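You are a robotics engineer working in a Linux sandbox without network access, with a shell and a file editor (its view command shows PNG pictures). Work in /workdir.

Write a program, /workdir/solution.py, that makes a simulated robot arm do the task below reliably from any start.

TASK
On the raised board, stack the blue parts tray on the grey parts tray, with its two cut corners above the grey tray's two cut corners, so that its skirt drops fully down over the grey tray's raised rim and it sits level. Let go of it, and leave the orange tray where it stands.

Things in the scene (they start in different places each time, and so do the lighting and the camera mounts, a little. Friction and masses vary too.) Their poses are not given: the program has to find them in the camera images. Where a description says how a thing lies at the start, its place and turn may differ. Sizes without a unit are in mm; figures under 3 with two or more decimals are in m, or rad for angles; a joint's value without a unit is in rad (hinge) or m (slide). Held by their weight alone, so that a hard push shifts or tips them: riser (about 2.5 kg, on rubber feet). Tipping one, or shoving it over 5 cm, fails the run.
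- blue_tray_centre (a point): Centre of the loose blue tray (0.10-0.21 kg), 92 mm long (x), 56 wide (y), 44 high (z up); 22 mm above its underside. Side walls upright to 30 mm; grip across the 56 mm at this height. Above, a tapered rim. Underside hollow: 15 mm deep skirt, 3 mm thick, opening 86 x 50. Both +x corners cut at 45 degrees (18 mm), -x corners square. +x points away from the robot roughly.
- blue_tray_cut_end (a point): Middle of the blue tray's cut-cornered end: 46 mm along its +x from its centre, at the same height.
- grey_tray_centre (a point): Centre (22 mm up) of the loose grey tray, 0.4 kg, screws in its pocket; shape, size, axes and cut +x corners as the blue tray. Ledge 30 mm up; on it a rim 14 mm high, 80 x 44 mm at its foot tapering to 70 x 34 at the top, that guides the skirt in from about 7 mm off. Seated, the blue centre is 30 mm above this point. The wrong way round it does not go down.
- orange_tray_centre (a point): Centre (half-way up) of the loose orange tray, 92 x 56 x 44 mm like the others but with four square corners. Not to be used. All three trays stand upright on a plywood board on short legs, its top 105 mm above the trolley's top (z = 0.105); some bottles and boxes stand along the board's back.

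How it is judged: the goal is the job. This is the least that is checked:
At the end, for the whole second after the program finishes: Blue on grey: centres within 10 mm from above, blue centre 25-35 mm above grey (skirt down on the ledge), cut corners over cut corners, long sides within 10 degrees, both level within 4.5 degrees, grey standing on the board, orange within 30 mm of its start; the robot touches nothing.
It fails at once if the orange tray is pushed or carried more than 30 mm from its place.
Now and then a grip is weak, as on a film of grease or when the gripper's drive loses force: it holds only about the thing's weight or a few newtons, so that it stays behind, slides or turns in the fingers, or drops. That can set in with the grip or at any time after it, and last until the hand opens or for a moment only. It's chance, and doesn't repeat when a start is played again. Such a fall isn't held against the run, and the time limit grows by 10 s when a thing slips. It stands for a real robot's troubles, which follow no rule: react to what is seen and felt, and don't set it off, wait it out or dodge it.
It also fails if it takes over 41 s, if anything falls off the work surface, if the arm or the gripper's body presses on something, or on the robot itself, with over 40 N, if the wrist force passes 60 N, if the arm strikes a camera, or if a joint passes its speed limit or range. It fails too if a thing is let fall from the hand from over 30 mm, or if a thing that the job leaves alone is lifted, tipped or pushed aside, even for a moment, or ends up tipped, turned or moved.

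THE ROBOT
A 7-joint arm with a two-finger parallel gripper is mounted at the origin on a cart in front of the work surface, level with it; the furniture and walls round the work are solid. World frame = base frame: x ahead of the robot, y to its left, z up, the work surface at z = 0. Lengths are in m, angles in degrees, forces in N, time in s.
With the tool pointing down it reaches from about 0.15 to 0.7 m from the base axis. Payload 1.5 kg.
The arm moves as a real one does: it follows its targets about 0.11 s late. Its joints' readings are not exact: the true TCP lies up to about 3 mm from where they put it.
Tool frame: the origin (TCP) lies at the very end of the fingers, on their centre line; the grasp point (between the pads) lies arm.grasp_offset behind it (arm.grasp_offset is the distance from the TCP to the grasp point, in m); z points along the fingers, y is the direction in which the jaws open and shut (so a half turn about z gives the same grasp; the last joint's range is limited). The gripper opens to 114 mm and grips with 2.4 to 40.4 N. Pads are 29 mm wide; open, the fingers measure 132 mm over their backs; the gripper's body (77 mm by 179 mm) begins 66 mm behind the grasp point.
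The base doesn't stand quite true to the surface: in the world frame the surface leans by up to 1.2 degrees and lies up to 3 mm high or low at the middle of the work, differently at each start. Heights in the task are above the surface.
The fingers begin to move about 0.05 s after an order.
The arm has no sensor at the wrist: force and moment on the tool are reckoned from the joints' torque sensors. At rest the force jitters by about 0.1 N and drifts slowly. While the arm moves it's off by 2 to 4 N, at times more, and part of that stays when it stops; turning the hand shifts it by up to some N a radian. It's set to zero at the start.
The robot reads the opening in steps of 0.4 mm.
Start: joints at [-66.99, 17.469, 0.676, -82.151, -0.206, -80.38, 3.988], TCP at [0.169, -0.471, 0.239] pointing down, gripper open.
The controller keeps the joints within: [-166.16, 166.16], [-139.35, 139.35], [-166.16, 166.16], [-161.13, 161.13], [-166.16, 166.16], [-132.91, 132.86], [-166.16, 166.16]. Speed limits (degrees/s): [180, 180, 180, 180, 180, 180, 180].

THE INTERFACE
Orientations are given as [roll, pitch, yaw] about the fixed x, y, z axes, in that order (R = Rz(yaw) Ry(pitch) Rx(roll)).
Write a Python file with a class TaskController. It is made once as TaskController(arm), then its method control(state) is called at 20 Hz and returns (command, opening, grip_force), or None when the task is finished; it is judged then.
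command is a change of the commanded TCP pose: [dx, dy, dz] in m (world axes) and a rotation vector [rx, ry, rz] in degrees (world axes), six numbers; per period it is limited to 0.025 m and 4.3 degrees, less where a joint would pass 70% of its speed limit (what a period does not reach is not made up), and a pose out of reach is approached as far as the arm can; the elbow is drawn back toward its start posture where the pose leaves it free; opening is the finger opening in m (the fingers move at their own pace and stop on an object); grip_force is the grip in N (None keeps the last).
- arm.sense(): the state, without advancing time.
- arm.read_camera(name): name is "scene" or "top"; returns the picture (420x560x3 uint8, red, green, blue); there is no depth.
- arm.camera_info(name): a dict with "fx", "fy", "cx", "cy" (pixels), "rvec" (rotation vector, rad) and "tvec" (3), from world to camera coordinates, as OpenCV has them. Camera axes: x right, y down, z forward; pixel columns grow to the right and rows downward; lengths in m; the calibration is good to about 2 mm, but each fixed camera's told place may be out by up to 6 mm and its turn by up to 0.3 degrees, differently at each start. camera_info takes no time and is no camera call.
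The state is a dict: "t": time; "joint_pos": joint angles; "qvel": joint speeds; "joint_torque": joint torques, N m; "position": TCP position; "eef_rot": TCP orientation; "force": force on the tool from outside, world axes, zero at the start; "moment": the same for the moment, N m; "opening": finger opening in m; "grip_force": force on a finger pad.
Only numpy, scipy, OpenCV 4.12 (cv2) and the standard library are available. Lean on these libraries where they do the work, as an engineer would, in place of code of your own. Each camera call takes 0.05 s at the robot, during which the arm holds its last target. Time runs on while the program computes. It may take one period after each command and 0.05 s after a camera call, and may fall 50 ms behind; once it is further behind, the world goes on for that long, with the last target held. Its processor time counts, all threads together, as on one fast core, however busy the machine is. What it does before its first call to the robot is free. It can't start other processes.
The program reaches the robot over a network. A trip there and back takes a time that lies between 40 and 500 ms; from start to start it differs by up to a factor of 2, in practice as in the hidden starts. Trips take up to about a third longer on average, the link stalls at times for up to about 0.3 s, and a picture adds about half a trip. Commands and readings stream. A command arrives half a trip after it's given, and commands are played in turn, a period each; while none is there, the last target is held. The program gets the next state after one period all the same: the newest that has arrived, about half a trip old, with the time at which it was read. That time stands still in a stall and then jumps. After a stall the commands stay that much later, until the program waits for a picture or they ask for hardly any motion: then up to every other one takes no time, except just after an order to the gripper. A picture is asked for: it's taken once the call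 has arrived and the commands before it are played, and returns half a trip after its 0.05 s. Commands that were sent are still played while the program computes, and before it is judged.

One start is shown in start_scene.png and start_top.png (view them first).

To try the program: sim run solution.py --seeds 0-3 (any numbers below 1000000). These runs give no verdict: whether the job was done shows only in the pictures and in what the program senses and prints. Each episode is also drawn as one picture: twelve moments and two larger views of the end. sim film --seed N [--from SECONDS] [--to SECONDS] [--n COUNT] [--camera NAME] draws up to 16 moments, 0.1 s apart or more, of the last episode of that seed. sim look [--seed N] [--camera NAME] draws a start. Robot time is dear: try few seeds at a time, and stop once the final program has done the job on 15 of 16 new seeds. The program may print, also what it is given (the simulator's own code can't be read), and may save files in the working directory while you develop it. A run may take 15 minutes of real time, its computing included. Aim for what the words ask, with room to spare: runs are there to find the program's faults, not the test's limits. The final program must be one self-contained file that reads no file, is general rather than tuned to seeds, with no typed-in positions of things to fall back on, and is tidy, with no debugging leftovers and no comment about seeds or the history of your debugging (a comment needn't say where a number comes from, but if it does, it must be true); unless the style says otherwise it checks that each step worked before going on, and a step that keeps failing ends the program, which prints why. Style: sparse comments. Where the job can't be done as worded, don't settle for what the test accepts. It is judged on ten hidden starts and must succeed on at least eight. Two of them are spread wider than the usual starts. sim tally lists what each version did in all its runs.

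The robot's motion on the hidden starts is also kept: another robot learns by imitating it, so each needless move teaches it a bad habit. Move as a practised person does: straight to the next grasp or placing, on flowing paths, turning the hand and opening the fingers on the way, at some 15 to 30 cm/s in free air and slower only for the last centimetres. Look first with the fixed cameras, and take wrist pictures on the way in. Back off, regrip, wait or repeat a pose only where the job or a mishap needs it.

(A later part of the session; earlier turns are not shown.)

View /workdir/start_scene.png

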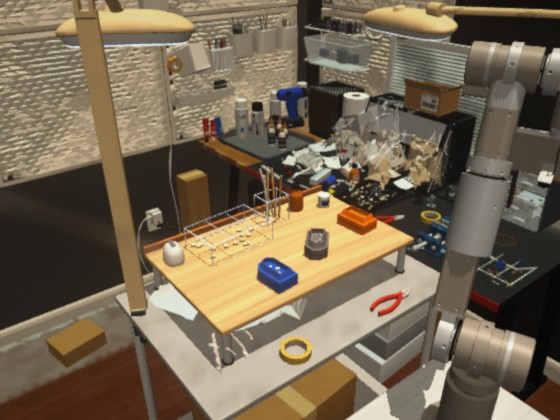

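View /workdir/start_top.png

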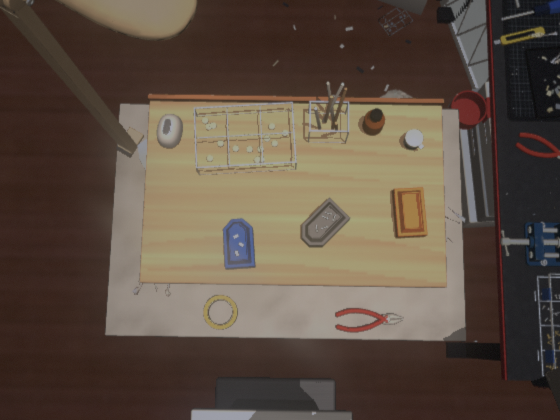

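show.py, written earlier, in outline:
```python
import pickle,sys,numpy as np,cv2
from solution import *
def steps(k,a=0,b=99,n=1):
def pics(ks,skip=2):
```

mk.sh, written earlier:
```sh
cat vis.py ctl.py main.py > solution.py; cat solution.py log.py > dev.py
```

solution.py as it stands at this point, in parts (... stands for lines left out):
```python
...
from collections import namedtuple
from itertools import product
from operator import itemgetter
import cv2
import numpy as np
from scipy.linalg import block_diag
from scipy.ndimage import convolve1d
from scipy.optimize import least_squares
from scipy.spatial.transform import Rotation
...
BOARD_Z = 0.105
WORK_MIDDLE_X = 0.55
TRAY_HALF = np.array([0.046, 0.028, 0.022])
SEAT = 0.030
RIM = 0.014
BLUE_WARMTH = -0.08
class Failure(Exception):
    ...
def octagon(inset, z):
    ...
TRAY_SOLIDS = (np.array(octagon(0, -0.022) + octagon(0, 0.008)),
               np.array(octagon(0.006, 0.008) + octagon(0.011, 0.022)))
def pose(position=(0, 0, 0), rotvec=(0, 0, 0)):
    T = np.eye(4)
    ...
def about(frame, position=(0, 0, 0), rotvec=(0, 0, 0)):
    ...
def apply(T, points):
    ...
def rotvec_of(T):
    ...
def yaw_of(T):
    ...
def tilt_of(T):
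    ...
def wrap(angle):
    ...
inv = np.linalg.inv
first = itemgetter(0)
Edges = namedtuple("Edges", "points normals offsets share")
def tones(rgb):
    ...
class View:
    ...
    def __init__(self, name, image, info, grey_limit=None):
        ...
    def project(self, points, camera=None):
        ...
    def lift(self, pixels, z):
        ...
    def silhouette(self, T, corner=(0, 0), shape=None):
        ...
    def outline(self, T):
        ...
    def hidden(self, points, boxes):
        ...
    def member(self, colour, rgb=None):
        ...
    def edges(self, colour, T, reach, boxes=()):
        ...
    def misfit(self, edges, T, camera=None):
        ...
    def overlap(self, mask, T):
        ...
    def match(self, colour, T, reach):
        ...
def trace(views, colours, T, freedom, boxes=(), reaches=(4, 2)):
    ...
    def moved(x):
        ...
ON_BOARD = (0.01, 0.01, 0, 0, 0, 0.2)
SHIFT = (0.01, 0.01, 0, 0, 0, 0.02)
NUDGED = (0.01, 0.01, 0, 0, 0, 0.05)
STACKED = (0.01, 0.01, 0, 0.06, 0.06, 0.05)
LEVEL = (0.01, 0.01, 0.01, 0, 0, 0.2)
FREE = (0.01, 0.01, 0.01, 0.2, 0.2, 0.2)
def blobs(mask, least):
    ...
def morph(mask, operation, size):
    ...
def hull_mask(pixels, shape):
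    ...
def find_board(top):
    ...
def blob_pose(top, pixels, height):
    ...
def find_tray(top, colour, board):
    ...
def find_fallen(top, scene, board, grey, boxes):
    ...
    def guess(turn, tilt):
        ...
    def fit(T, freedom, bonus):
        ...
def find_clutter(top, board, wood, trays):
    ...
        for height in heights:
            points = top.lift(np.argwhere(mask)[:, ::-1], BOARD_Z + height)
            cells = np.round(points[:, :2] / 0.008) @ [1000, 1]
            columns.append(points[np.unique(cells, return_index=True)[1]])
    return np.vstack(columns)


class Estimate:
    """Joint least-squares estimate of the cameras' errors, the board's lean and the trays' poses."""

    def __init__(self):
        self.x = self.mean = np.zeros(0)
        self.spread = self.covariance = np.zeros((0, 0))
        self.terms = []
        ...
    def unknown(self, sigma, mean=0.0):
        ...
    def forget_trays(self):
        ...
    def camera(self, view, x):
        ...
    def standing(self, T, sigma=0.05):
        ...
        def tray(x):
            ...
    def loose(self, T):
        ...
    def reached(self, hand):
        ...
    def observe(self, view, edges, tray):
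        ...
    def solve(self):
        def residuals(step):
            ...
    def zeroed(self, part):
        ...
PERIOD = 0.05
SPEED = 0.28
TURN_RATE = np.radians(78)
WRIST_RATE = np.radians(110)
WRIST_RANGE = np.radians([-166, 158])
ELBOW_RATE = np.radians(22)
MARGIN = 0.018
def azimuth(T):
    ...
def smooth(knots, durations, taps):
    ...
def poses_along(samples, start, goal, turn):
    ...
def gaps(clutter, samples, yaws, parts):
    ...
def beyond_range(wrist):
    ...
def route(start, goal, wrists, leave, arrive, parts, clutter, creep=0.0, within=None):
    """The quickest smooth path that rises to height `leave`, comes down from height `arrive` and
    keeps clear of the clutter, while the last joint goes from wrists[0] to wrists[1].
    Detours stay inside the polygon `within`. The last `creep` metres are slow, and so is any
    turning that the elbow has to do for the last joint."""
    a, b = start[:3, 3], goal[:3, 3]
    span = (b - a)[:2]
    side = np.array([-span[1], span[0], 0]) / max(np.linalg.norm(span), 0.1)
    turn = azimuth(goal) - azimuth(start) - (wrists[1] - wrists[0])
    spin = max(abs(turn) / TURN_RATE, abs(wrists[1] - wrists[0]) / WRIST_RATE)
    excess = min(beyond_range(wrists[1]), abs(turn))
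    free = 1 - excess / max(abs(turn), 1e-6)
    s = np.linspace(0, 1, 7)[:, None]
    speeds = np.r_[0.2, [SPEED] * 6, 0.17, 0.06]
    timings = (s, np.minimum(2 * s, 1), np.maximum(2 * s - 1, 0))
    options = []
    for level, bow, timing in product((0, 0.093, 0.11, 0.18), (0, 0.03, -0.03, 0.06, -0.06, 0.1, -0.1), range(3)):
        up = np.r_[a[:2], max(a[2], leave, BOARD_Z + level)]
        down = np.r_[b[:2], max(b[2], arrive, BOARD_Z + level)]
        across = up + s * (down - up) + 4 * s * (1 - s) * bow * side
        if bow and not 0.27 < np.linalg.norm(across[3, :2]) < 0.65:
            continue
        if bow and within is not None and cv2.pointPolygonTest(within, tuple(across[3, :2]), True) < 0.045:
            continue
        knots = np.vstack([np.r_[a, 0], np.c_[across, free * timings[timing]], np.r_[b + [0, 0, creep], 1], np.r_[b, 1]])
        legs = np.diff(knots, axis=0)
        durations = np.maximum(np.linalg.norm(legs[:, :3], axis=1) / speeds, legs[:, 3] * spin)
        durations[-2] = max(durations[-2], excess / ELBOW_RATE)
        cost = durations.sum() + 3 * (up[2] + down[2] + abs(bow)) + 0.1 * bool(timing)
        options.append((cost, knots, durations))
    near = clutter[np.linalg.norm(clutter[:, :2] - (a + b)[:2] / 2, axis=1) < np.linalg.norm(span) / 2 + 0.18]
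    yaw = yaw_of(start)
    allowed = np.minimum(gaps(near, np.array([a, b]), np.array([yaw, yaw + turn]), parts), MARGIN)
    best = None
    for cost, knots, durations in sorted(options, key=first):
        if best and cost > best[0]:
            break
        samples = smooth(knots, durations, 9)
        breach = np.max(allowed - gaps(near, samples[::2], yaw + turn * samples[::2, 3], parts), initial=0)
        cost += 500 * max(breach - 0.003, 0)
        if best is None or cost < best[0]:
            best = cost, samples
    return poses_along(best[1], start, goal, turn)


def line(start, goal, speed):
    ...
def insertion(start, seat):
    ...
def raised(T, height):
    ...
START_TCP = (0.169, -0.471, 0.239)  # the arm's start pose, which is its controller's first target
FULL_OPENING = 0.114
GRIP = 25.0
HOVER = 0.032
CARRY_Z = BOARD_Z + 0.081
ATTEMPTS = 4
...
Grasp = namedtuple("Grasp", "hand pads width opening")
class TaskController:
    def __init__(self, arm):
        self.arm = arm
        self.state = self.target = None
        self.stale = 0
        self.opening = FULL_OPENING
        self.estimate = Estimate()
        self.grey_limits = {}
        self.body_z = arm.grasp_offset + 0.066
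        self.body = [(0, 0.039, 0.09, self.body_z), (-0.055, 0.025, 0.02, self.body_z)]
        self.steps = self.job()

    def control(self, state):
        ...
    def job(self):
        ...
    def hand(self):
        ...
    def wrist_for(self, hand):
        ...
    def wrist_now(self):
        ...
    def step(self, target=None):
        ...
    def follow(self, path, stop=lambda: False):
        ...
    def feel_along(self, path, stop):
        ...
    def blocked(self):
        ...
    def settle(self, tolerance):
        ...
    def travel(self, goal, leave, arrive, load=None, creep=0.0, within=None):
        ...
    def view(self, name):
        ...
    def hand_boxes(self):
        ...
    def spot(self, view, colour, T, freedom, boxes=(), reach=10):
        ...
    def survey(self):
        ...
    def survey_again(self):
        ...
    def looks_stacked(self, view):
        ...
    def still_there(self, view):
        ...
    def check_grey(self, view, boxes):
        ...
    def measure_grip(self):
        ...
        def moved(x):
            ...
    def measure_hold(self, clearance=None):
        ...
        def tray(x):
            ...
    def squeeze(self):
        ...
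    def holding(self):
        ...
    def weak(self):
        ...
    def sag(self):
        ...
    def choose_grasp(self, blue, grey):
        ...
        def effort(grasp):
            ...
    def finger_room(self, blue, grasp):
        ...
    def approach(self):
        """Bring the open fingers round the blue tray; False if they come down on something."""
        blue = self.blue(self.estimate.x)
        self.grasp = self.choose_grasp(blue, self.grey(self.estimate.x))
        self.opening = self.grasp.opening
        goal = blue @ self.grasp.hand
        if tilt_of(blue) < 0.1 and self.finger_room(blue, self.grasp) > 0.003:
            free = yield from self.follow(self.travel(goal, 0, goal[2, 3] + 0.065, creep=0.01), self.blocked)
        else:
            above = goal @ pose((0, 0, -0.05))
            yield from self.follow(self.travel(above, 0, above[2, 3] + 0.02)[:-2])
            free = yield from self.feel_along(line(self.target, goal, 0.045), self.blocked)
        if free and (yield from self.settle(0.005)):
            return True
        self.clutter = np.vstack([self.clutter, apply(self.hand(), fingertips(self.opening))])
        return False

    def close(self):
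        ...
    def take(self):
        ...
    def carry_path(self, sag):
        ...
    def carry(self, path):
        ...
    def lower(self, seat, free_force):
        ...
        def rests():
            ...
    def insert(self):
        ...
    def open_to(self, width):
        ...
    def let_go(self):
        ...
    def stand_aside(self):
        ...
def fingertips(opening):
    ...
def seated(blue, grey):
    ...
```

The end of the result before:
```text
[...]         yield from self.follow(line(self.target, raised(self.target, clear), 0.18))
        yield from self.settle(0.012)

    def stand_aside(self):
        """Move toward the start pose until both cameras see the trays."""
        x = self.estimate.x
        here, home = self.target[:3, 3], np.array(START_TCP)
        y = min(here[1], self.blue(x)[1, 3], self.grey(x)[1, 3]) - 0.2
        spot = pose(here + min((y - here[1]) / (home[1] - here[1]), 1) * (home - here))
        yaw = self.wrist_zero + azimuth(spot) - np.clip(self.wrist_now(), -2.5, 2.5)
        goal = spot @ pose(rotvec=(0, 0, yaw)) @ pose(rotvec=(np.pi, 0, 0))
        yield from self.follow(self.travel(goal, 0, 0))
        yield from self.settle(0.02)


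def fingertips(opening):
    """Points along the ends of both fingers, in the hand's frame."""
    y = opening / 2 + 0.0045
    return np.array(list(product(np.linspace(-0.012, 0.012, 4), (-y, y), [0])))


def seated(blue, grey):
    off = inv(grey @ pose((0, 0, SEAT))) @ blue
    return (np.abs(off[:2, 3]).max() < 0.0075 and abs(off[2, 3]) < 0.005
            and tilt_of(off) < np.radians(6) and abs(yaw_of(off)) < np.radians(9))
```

```bash
cd /workdir; python3 -c "
import pickle,glob,numpy as np
for f in sorted(glob.glob('runs/*'))[2:]:
    S=pickle.load(open(f,'rb'))['steps'];F=np.array([s[0]['force'][2] for s in S]);z=np.array([s[0]['position'][2] for s in S]);o=np.array([s[2] for s in S]);k=np.argmax(o==0)
    print(f[5:8],'%.1f %.1f | %.1f'%(F[:k].min(),F[:k].max(),F[z>.175].max()),end=' ;  ')
"
```

```text
002 -1.7 2.4 | 1.0 ;  003 -1.3 3.0 | 1.8 ;  004 -3.2 0.5 | 0.5 ;  005 -1.2 2.2 | 2.0 ;  006 -1.4 1.9 | 1.7 ;  007 -1.2 2.0 | 2.1 ;  008 -1.4 2.3 | 2.4 ;  009 -2.4 1.0 | 1.6 ;  010 -2.7 0.6 | 0.4 ;  011 -0.4 3.1 | 3.7 ;  012 -1.7 2.4 | 2.3 ;  013 -1.7 2.0 | 2.5 ;  014 -0.8 2.9 | 2.9 ;  015 -1.4 1.9 | 1.9 ;  016 -1.0 2.1 | 1.5 ;  017 -1.4 2.0 | 1.5 ;  018 -1.3 2.0 | 1.8 ;  019 -3.0 1.5 | 1.5 ;  020 -2.1 1.4 | 1.4 ;  021 -1.9 0.9 | 0.7 ;  022 0.0 4.6 | 3.8 ;  023 -1.2 1.5 | 1.2 ;  024 -3.0 1.1 | 0.5 ;  025 -0.3 3.2 | 2.8 ;  026 -2.1 1.4 | 12.5 ;  027 -2.3 2.2 | 2.2 ;  028 -0.5 2.9 | 2.6 ;  029 -1.2 2.7 | 2.5 ;  030 -3.2 1.3 | 26.9 ;
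```

```bash
cd /workdir; python3 - <<'E'
s=open('main.py').read()
def rep(a,b):
    global s
    assert a in s,a
    s=s.replace(a,b)
rep('''            free = yield from self.follow(self.travel(goal, 0, goal[2, 3] + 0.065, creep=0.01), self.blocked)
''','''            path = self.travel(goal, 0, goal[2, 3] + 0.065, creep=0.01)
            transit, descent = path[:-12], path[-12:]
''')
rep('''            yield from self.follow(self.travel(above, 0, above[2, 3] + 0.02)[:-2])
            free = yield from self.feel_along(line(self.target, goal, 0.045), self.blocked)
        if free and (yield''','''            transit = self.travel(above, 0, above[2, 3] + 0.02)[:-2]
            descent = line(transit[-1], goal, 0.045)
        yield from self.follow(transit)
        if (yield from self.feel_along(descent, self.blocked)) and (yield''')
rep("        self.estimate = Estimate()\n","        self.estimate = Estimate()\n        self.board = self.board_outline = self.clutter = None\n        self.blue = self.grey = self.held = None  # poses as functions of the estimate\n        self.grasp = self.wrist_zero = None\n")
open('main.py','w').write(s)
s=open('ctl.py').read()
rep('''        knots = np.vstack([np.r_[a, 0], np.c_[across, free * timings[timing]], np.r_[b + [0, 0, creep], 1], np.r_[b, 1]])
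''','''        knots = np.vstack([np.r_[a, 0], np.c_[across, free * timings[timing]],
                           np.r_[b + [0, 0, creep], 1], np.r_[b, 1]])
''')
rep("class Estimate:","# ---------------------------------------------------------------- estimation\n\nclass Estimate:")
open('ctl.py','w').write(s)
E
sh mk.sh; sim run solution.py --seeds 1000-1007
```

```text
seed 1000: ran (32.02 s, 0.92 s of it while the program computed)
  peaks (forces smoothed over 0.04 s; joint_speed as a share of its limit): {'wrist_N': 25.57, 'joint_speed': 0.68}
  printed:
    The tray has caught on the rim; lining it up again.
    The tray has caught on the rim; lining it up again.
    The blue tray is not seen on its seat; looking for it.
    The tray has caught on the rim; lining it up again.
    The tray has caught on the rim; lining it up again.
    The blue tray is not seen on its seat; looking for it.
    The blue tray is seated on the grey one.
seed 1001: ran (9.82 s, 0.15 s of it while the program computed)
  peaks (forces smoothed over 0.04 s; joint_speed as a share of its limit): {'wrist_N': 9.76, 'joint_speed': 0.2}
  printed:
    The blue tray is seated on the grey one.
seed 1002: ran (9.32 s, 0.21 s of it while the program computed)
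  peaks (forces smoothed over 0.04 s; joint_speed as a share of its limit): {'wrist_N': 7.38, 'joint_speed': 0.21}
  printed:
    The blue tray is seated on the grey one.
seed 1003: ran (10.37 s, 0.23 s of it while the program computed)
  peaks (forces smoothed over 0.04 s; joint_speed as a share of its limit): {'wrist_N': 7.68, 'joint_speed': 0.34}
  printed:
    The grip is weak; gripping again.
    The blue tray is seated on the grey one.
seed 1004: ran (8.39 s, 0.14 s of it while the program computed)
  peaks (forces smoothed over 0.04 s; joint_speed as a share of its limit): {'wrist_N': 14.02, 'joint_speed': 0.43}
  printed:
    The blue tray is seated on the grey one.
seed 1005: ran (9.19 s, 0.16 s of it while the program computed)
  peaks (forces smoothed over 0.04 s; joint_speed as a share of its limit): {'wrist_N': 4.7, 'joint_speed': 0.39}
  printed:
    The blue tray is seated on the grey one.
seed 1006: ran (10.42 s, 0.16 s of it while the program computed)
  peaks (forces smoothed over 0.04 s; joint_speed as a share of its limit): {'wrist_N': 10.4, 'joint_speed': 0.58}
  printed:
    The blue tray is seated on the grey one.
seed 1007: ran (9.93 s, 0.21 s of it while the program computed)
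  peaks (forces smoothed over 0.04 s; joint_speed as a share of its limit): {'wrist_N': 9.05, 'joint_speed': 0.36}
  printed:
    The blue tray is seated on the grey one.
seed 1000 drawn, picture: /workdir/pics/film_65_1000.png
seed 1001 drawn, picture: /workdir/pics/film_65_1001.png
seed 1002 drawn, picture: /workdir/pics/film_65_1002.png
seed 1003 drawn, picture: /workdir/pics/film_65_1003.png
seed 1004 drawn, picture: /workdir/pics/film_65_1004.png
seed 1005 drawn, picture: /workdir/pics/film_65_1005.png
seed 1006 drawn, picture: /workdir/pics/film_65_1006.png
seed 1007 drawn, picture: /workdir/pics/film_65_1007.png
8 run
```

```bash
cd /workdir; sim run dev.py --seeds 1000; python3 -c "
from show import *
import os
spots([len(os.listdir('runs'))-1])"
```

View /workdir/a.png

View /workdir/pics/film_65_1000.png

```text
seed 1000: stopped at 41.00 s: out of time (41.0 s, 1.03 s of it while the program computed)
  peaks (forces smoothed over 0.04 s; joint_speed as a share of its limit): {'wrist_N': 25.52, 'joint_speed': 0.67}
  printed:
    3.45 approach True [-2.  0. -1.] 0.056 room 38
    3.84 close op 56.4 F 24.9 q7 1 at [546.8   8.4 117.4]
    3.99 spot blue (np.float64(0.76), 44)
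    5.84 carry True op 56.4 F 24.9 q7 42 at [ 582.7 -235.4  171.7]
    5.97 grey 0.54 0.95 38 
    5.97 hold () {} corr [  0.8  -1.8 -30.9] [ 0.  -0.3  0.1] slip [-0.1 -1.5 -2.3] chi 0.2 0.2
    6.67 contact dz 12.6 F [ 3.3 -0.9 14.2] xy [ 0.5 -1.3]
       seated False [42.6 12.6  1.3] [-0.7  0.4  0.5]
    The tray has caught on the rim; lining it up again.
    6.95 grey 0.52 1.00 38 
    6.95 hold () {'clearance': 0.014} corr [ -0.7   0.9 -14. ] [-7.1 -3.8  0.1] slip [0.2 0.8 8.3] chi 0.1 3.9
    8.68 contact dz 15.1 F [-0.1  2.9 13.9] xy [ 0.3 -1.2]
       seated False [42.  12.4  1.3] [-0.2  0.8 -0.3]
    The tray has caught on the rim; lining it up again.
    8.95 grey 0.69 0.97 37 
    8.95 hold () {'clearance': 0.014} corr [ -0.4   1.6 -13.7] [-7.3 -3.7  0.2] slip [-0.6  2.  17.3] chi 0.6 17.7
    10.71 contact dz 14.7 F [-2.4  2.9 15. ] xy [ 1.5 -2.8]
       seated False [45.1  6.9  2. ] [-5.5 22.5 -0.9]
    The blue tray is not seen on its seat; looking for it.
    11.70 spot blue None
    11.70 still_there False
       seated False [48.2  7.6 -1.7] [-7.  25.7  1.1]
    13.88 again [ 610.5 -275.7  145.5] tilt 29
    17.31 approach True [-15.   0.   2.] 0.056 room 5
    17.71 close op 56.0 F 24.9 q7 43 at [ 601.5 -264.4  143.1]
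    20.65 carry True op 56.0 F 24.9 q7 52 at [ 578.4 -225.1  169.9]
    20.79 grey 0.39 0.92 37 
    20.79 hold () {} corr [  0.6 -10.2 -22.9] [-0.1 -0.1 -0.3] slip [-4.8 -7.1 -0.2] chi 10.1 0.0
    21.64 contact dz 10.8 F [ 2.1  0.6 13.8] xy [ 2.6 -4. ]
       seated False [34.3 10.2  1.3] [-0.2  2.1 -0.9]
    The tray has caught on the rim; lining it up again.
    21.92 grey 0.48 0.95 37 
    21.92 hold () {'clearance': 0.014} corr [ -1.5   2.8 -13.5] [-5.8 -2.7 -0.5] slip [-5.7 -1.7  7.5] chi 4.0 3.7
    23.54 contact dz 14.6 F [-4.4  4.  11.5] xy [2.2 0.9]
       seated False [16.5  8.   0.9] [-0.2  0.4 -0.5]
    The tray has caught on the rim; lining it up again.
    23.82 grey 0.78 0.97 35 MOVED
    23.82 hold () {'clearance': 0.014} corr [ -0.6  -1.1 -14.7] [ 7.1  4.1 -0.2] slip [-4.9 -2.6  5.6] chi 4.9 1.4
    25.53 contact dz 14.8 F [-2.7 -0.4 18.1] xy [ 2.4 -3.6]
       seated False [30.5 10.   1.3] [-2.   8.7 -1.8]
    The blue tray is not seen on its seat; looking for it.
    26.47 spot blue None
    26.47 still_there False
       seated False [14.8  5.2  7.4] [-1.3 10.6 -0.5]
    28.89 again [ 598.2 -252.7  155.6] tilt 13
    32.64 approach True [-2.  0.  2.] 0.056 room 15
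    33.19 close op 56.4 F 24.9 q7 44 at [ 594.6 -251.8  146.5]
    34.54 carry True op 56.4 F 24.8 q7 45 at [ 589.  -243.1  170.2]
    34.68 grey 0.32 0.95 38 
    34.68 hold () {} corr [ -0.1  -2.9 -30.4] [-0.1  0.1 -0. ] slip [-1.2 -1.6 -1.9] chi 0.4 0.1
    35.53 contact dz 8.7 F [-2.7  2.5 13. ] xy [-1.5  0.2]
       seated False [11.3  2.1  0.6] [-1.5  1.6 -1.4]
    The tray has caught on the rim; lining it up again.
    35.81 grey 0.35 1.00 35 
    35.81 hold () {'clearance': 0.014} corr [  4.5  -4.9 -11.4] [ 0.1 -0.  -0.2] slip [-5.1  1.6 -1.4] chi 2.6 0.1
    37.27 contact dz 11.5 F [-0.4 -0.  15.4] xy [ 1.7 -1.5]
       seated False [32.8  9.2  1.4] [-0.   3.2 -1.7]
    The tray has caught on the rim; lining it up again.
    37.56 grey 0.30 0.97 38 
    37.56 hold () {'clearance': 0.014} corr [ -2.2   2.2 -12.5] [-6.2 -3.   0.4] slip [-3.4  4.9  7.4] chi 5.0 4.0
    39.12 contact dz 15.1 F [-3.4  6.9 13.5] xy [0.4 3.7]
       seated False [7.9 5.9 0.3] [-1.1 -4.7  0.3]
    The blue tray is not seen on its seat; looking for it.
    40.11 spot blue (np.float64(0.7), 32)
    40.11 still_there False
seed 1000 drawn, picture: /workdir/pics/film_66_1000.png
1 run
```

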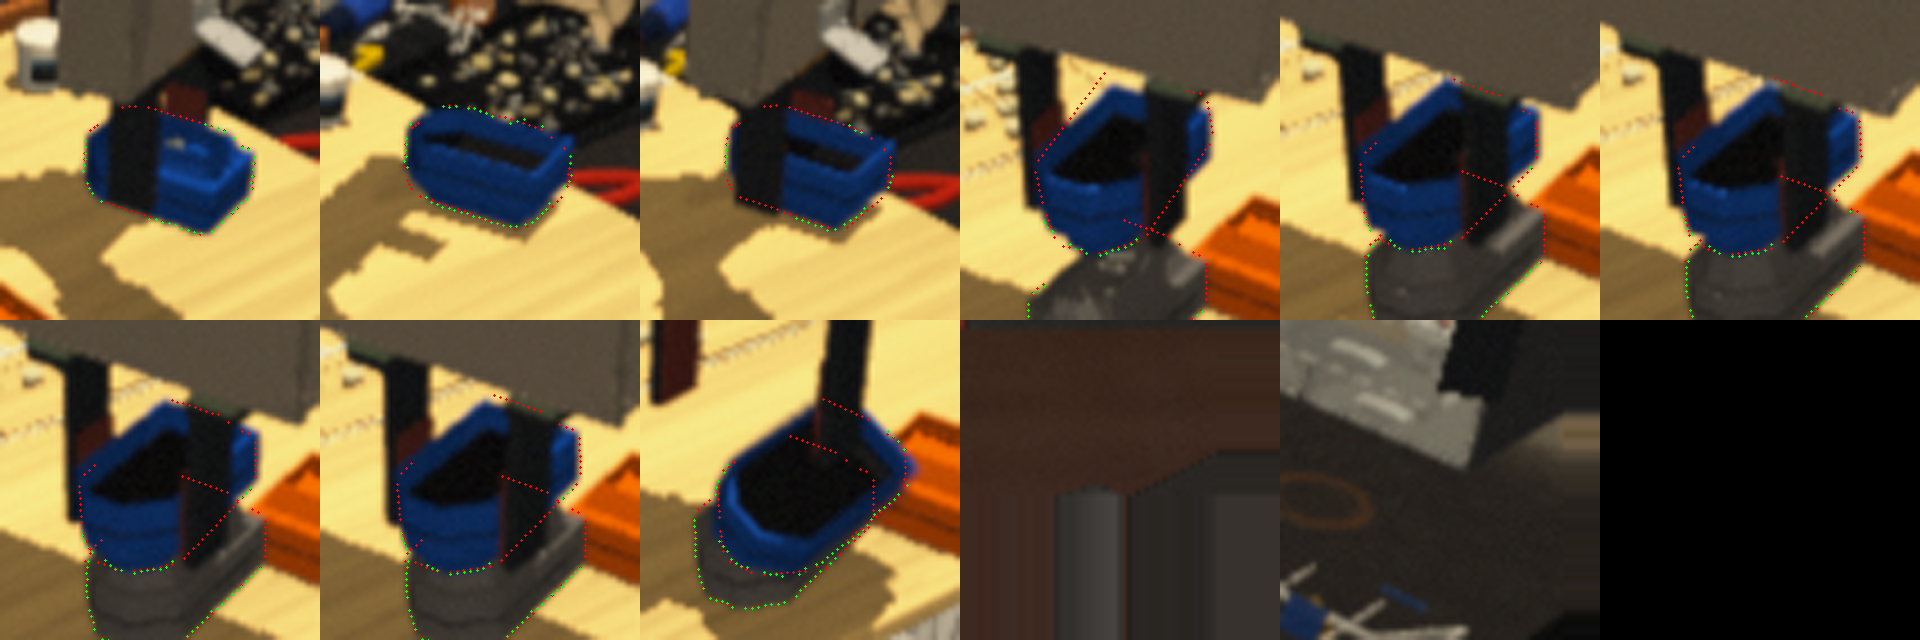

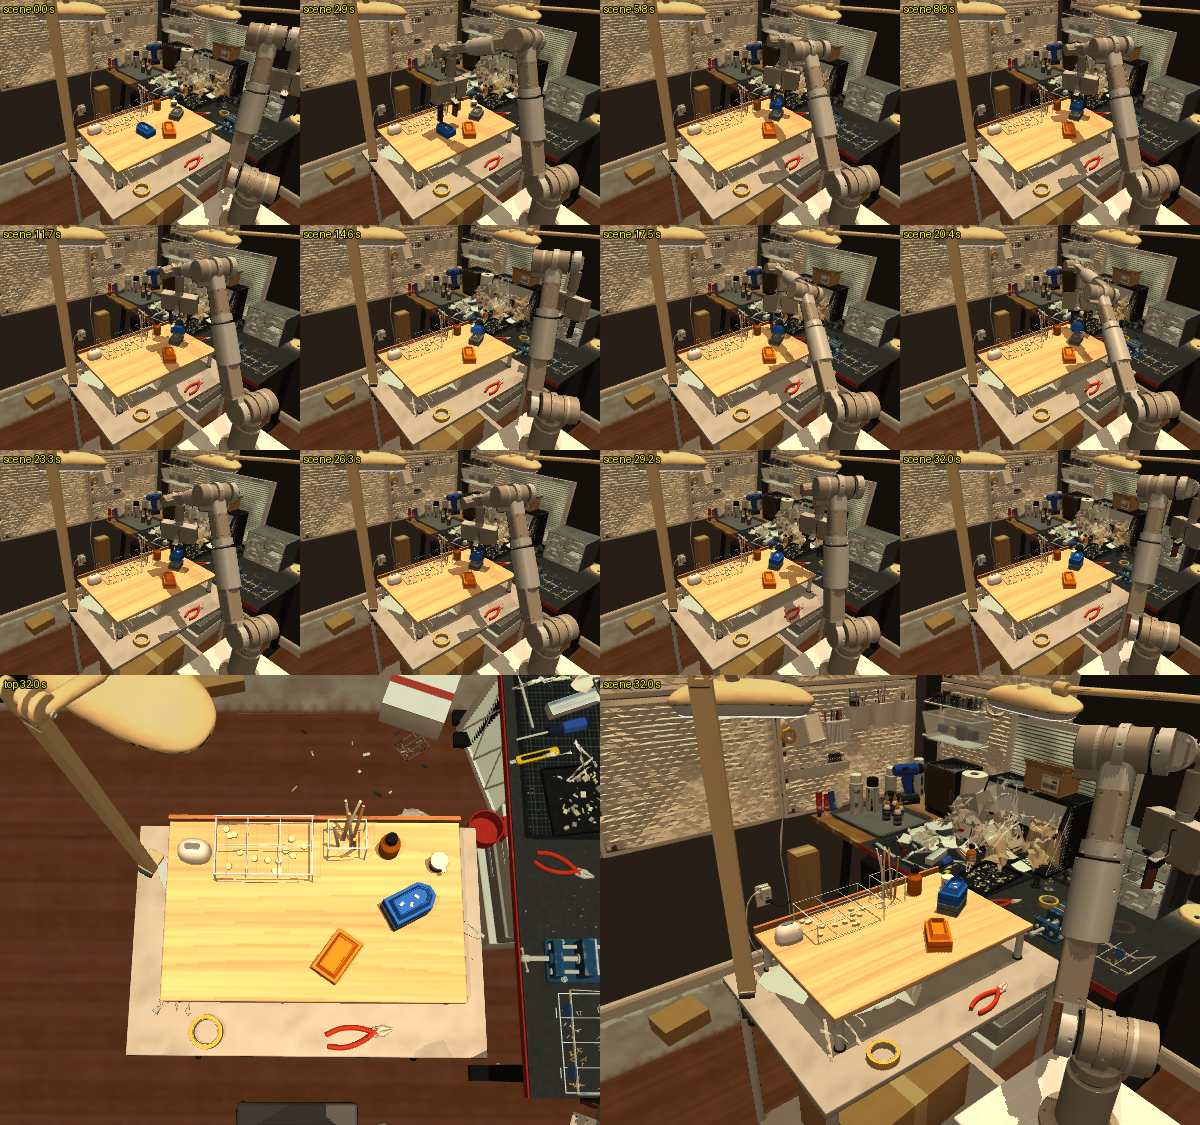

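```bash
cd /workdir; (cat dev.py; cat <<'E'
_V=TaskController
class TaskController(_V):
    def insert(s):
        s.measure_hold(); raise Failure('dev stop')
        yield
E
) > dev_stop.py; sim run dev_stop.py --seeds 1000 | tail -5; cat > t9.py <<'E'
from show import *
import os
k=len(os.listdir('runs'))-1
L=pickle.load(open('runs/%03d.pkl'%k,'rb'))
top,sc=[View(*p[:3]) for p in L['pics'][:2]]
b,w=find_board(top);top.grey_limit=w-.085;r=[]
def draw(img,v,T,e):
    c=np.round(v.project(T[None,:3,3])[0]).astype(int);S=6
    im=cv2.resize(img[c[1]-36:c[1]+36,c[0]-36:c[0]+36],None,fx=S,fy=S,interpolation=cv2.INTER_CUBIC)
    f=lambda p:tuple(np.round((p-c+36.5)*S-.5).astype(int))
    for p in v.project(apply(T,v.outline(T)[0])): cv2.circle(im,f(p),1,(255,0,0),-1)
    for p in v.project(apply(T,e.points))-e.normals*v.misfit(e,T)[:,None]: cv2.circle(im,f(p),2,(0,255,0),-1)
    return im
for c,s in zip(('blue','grey'),L['spots']):
    T,e=find_tray(top,c,b);print(c,T[:3,3]*1e3,e.share,(s[3]-T)[:3,3]*1e3,s[4][3])
    r+=[draw(L['pics'][0][1],top,T,e),draw(L['pics'][1][1],sc,s[3],Edges(*s[4]))]
spots([k]);a=cv2.imread('a.png');r=np.hstack(r)[...,::-1]
cv2.imwrite('a.png',np.vstack([r,a[:,:r.shape[1]]]))
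E
python3 t9.py
```

View /workdir/a.png

```text
    5.97 hold () {} corr [  0.8  -1.8 -30.9] [ 0.  -0.3  0.1] slip [-0.1 -1.5 -2.3] chi 0.2 0.2
    Stopped: dev stop
    runs/031.pkl
seed 1000 drawn, picture: /workdir/pics/film_67_1000.png
1 run
blue [544.8  15.4 127. ] 1.0 [ 28.2 -29.7   0. ] 0.453125
grey [ 573.1 -216.1  127. ] 1.0 [  5.3 -11.3   0. ] 0.9130434782608694
```

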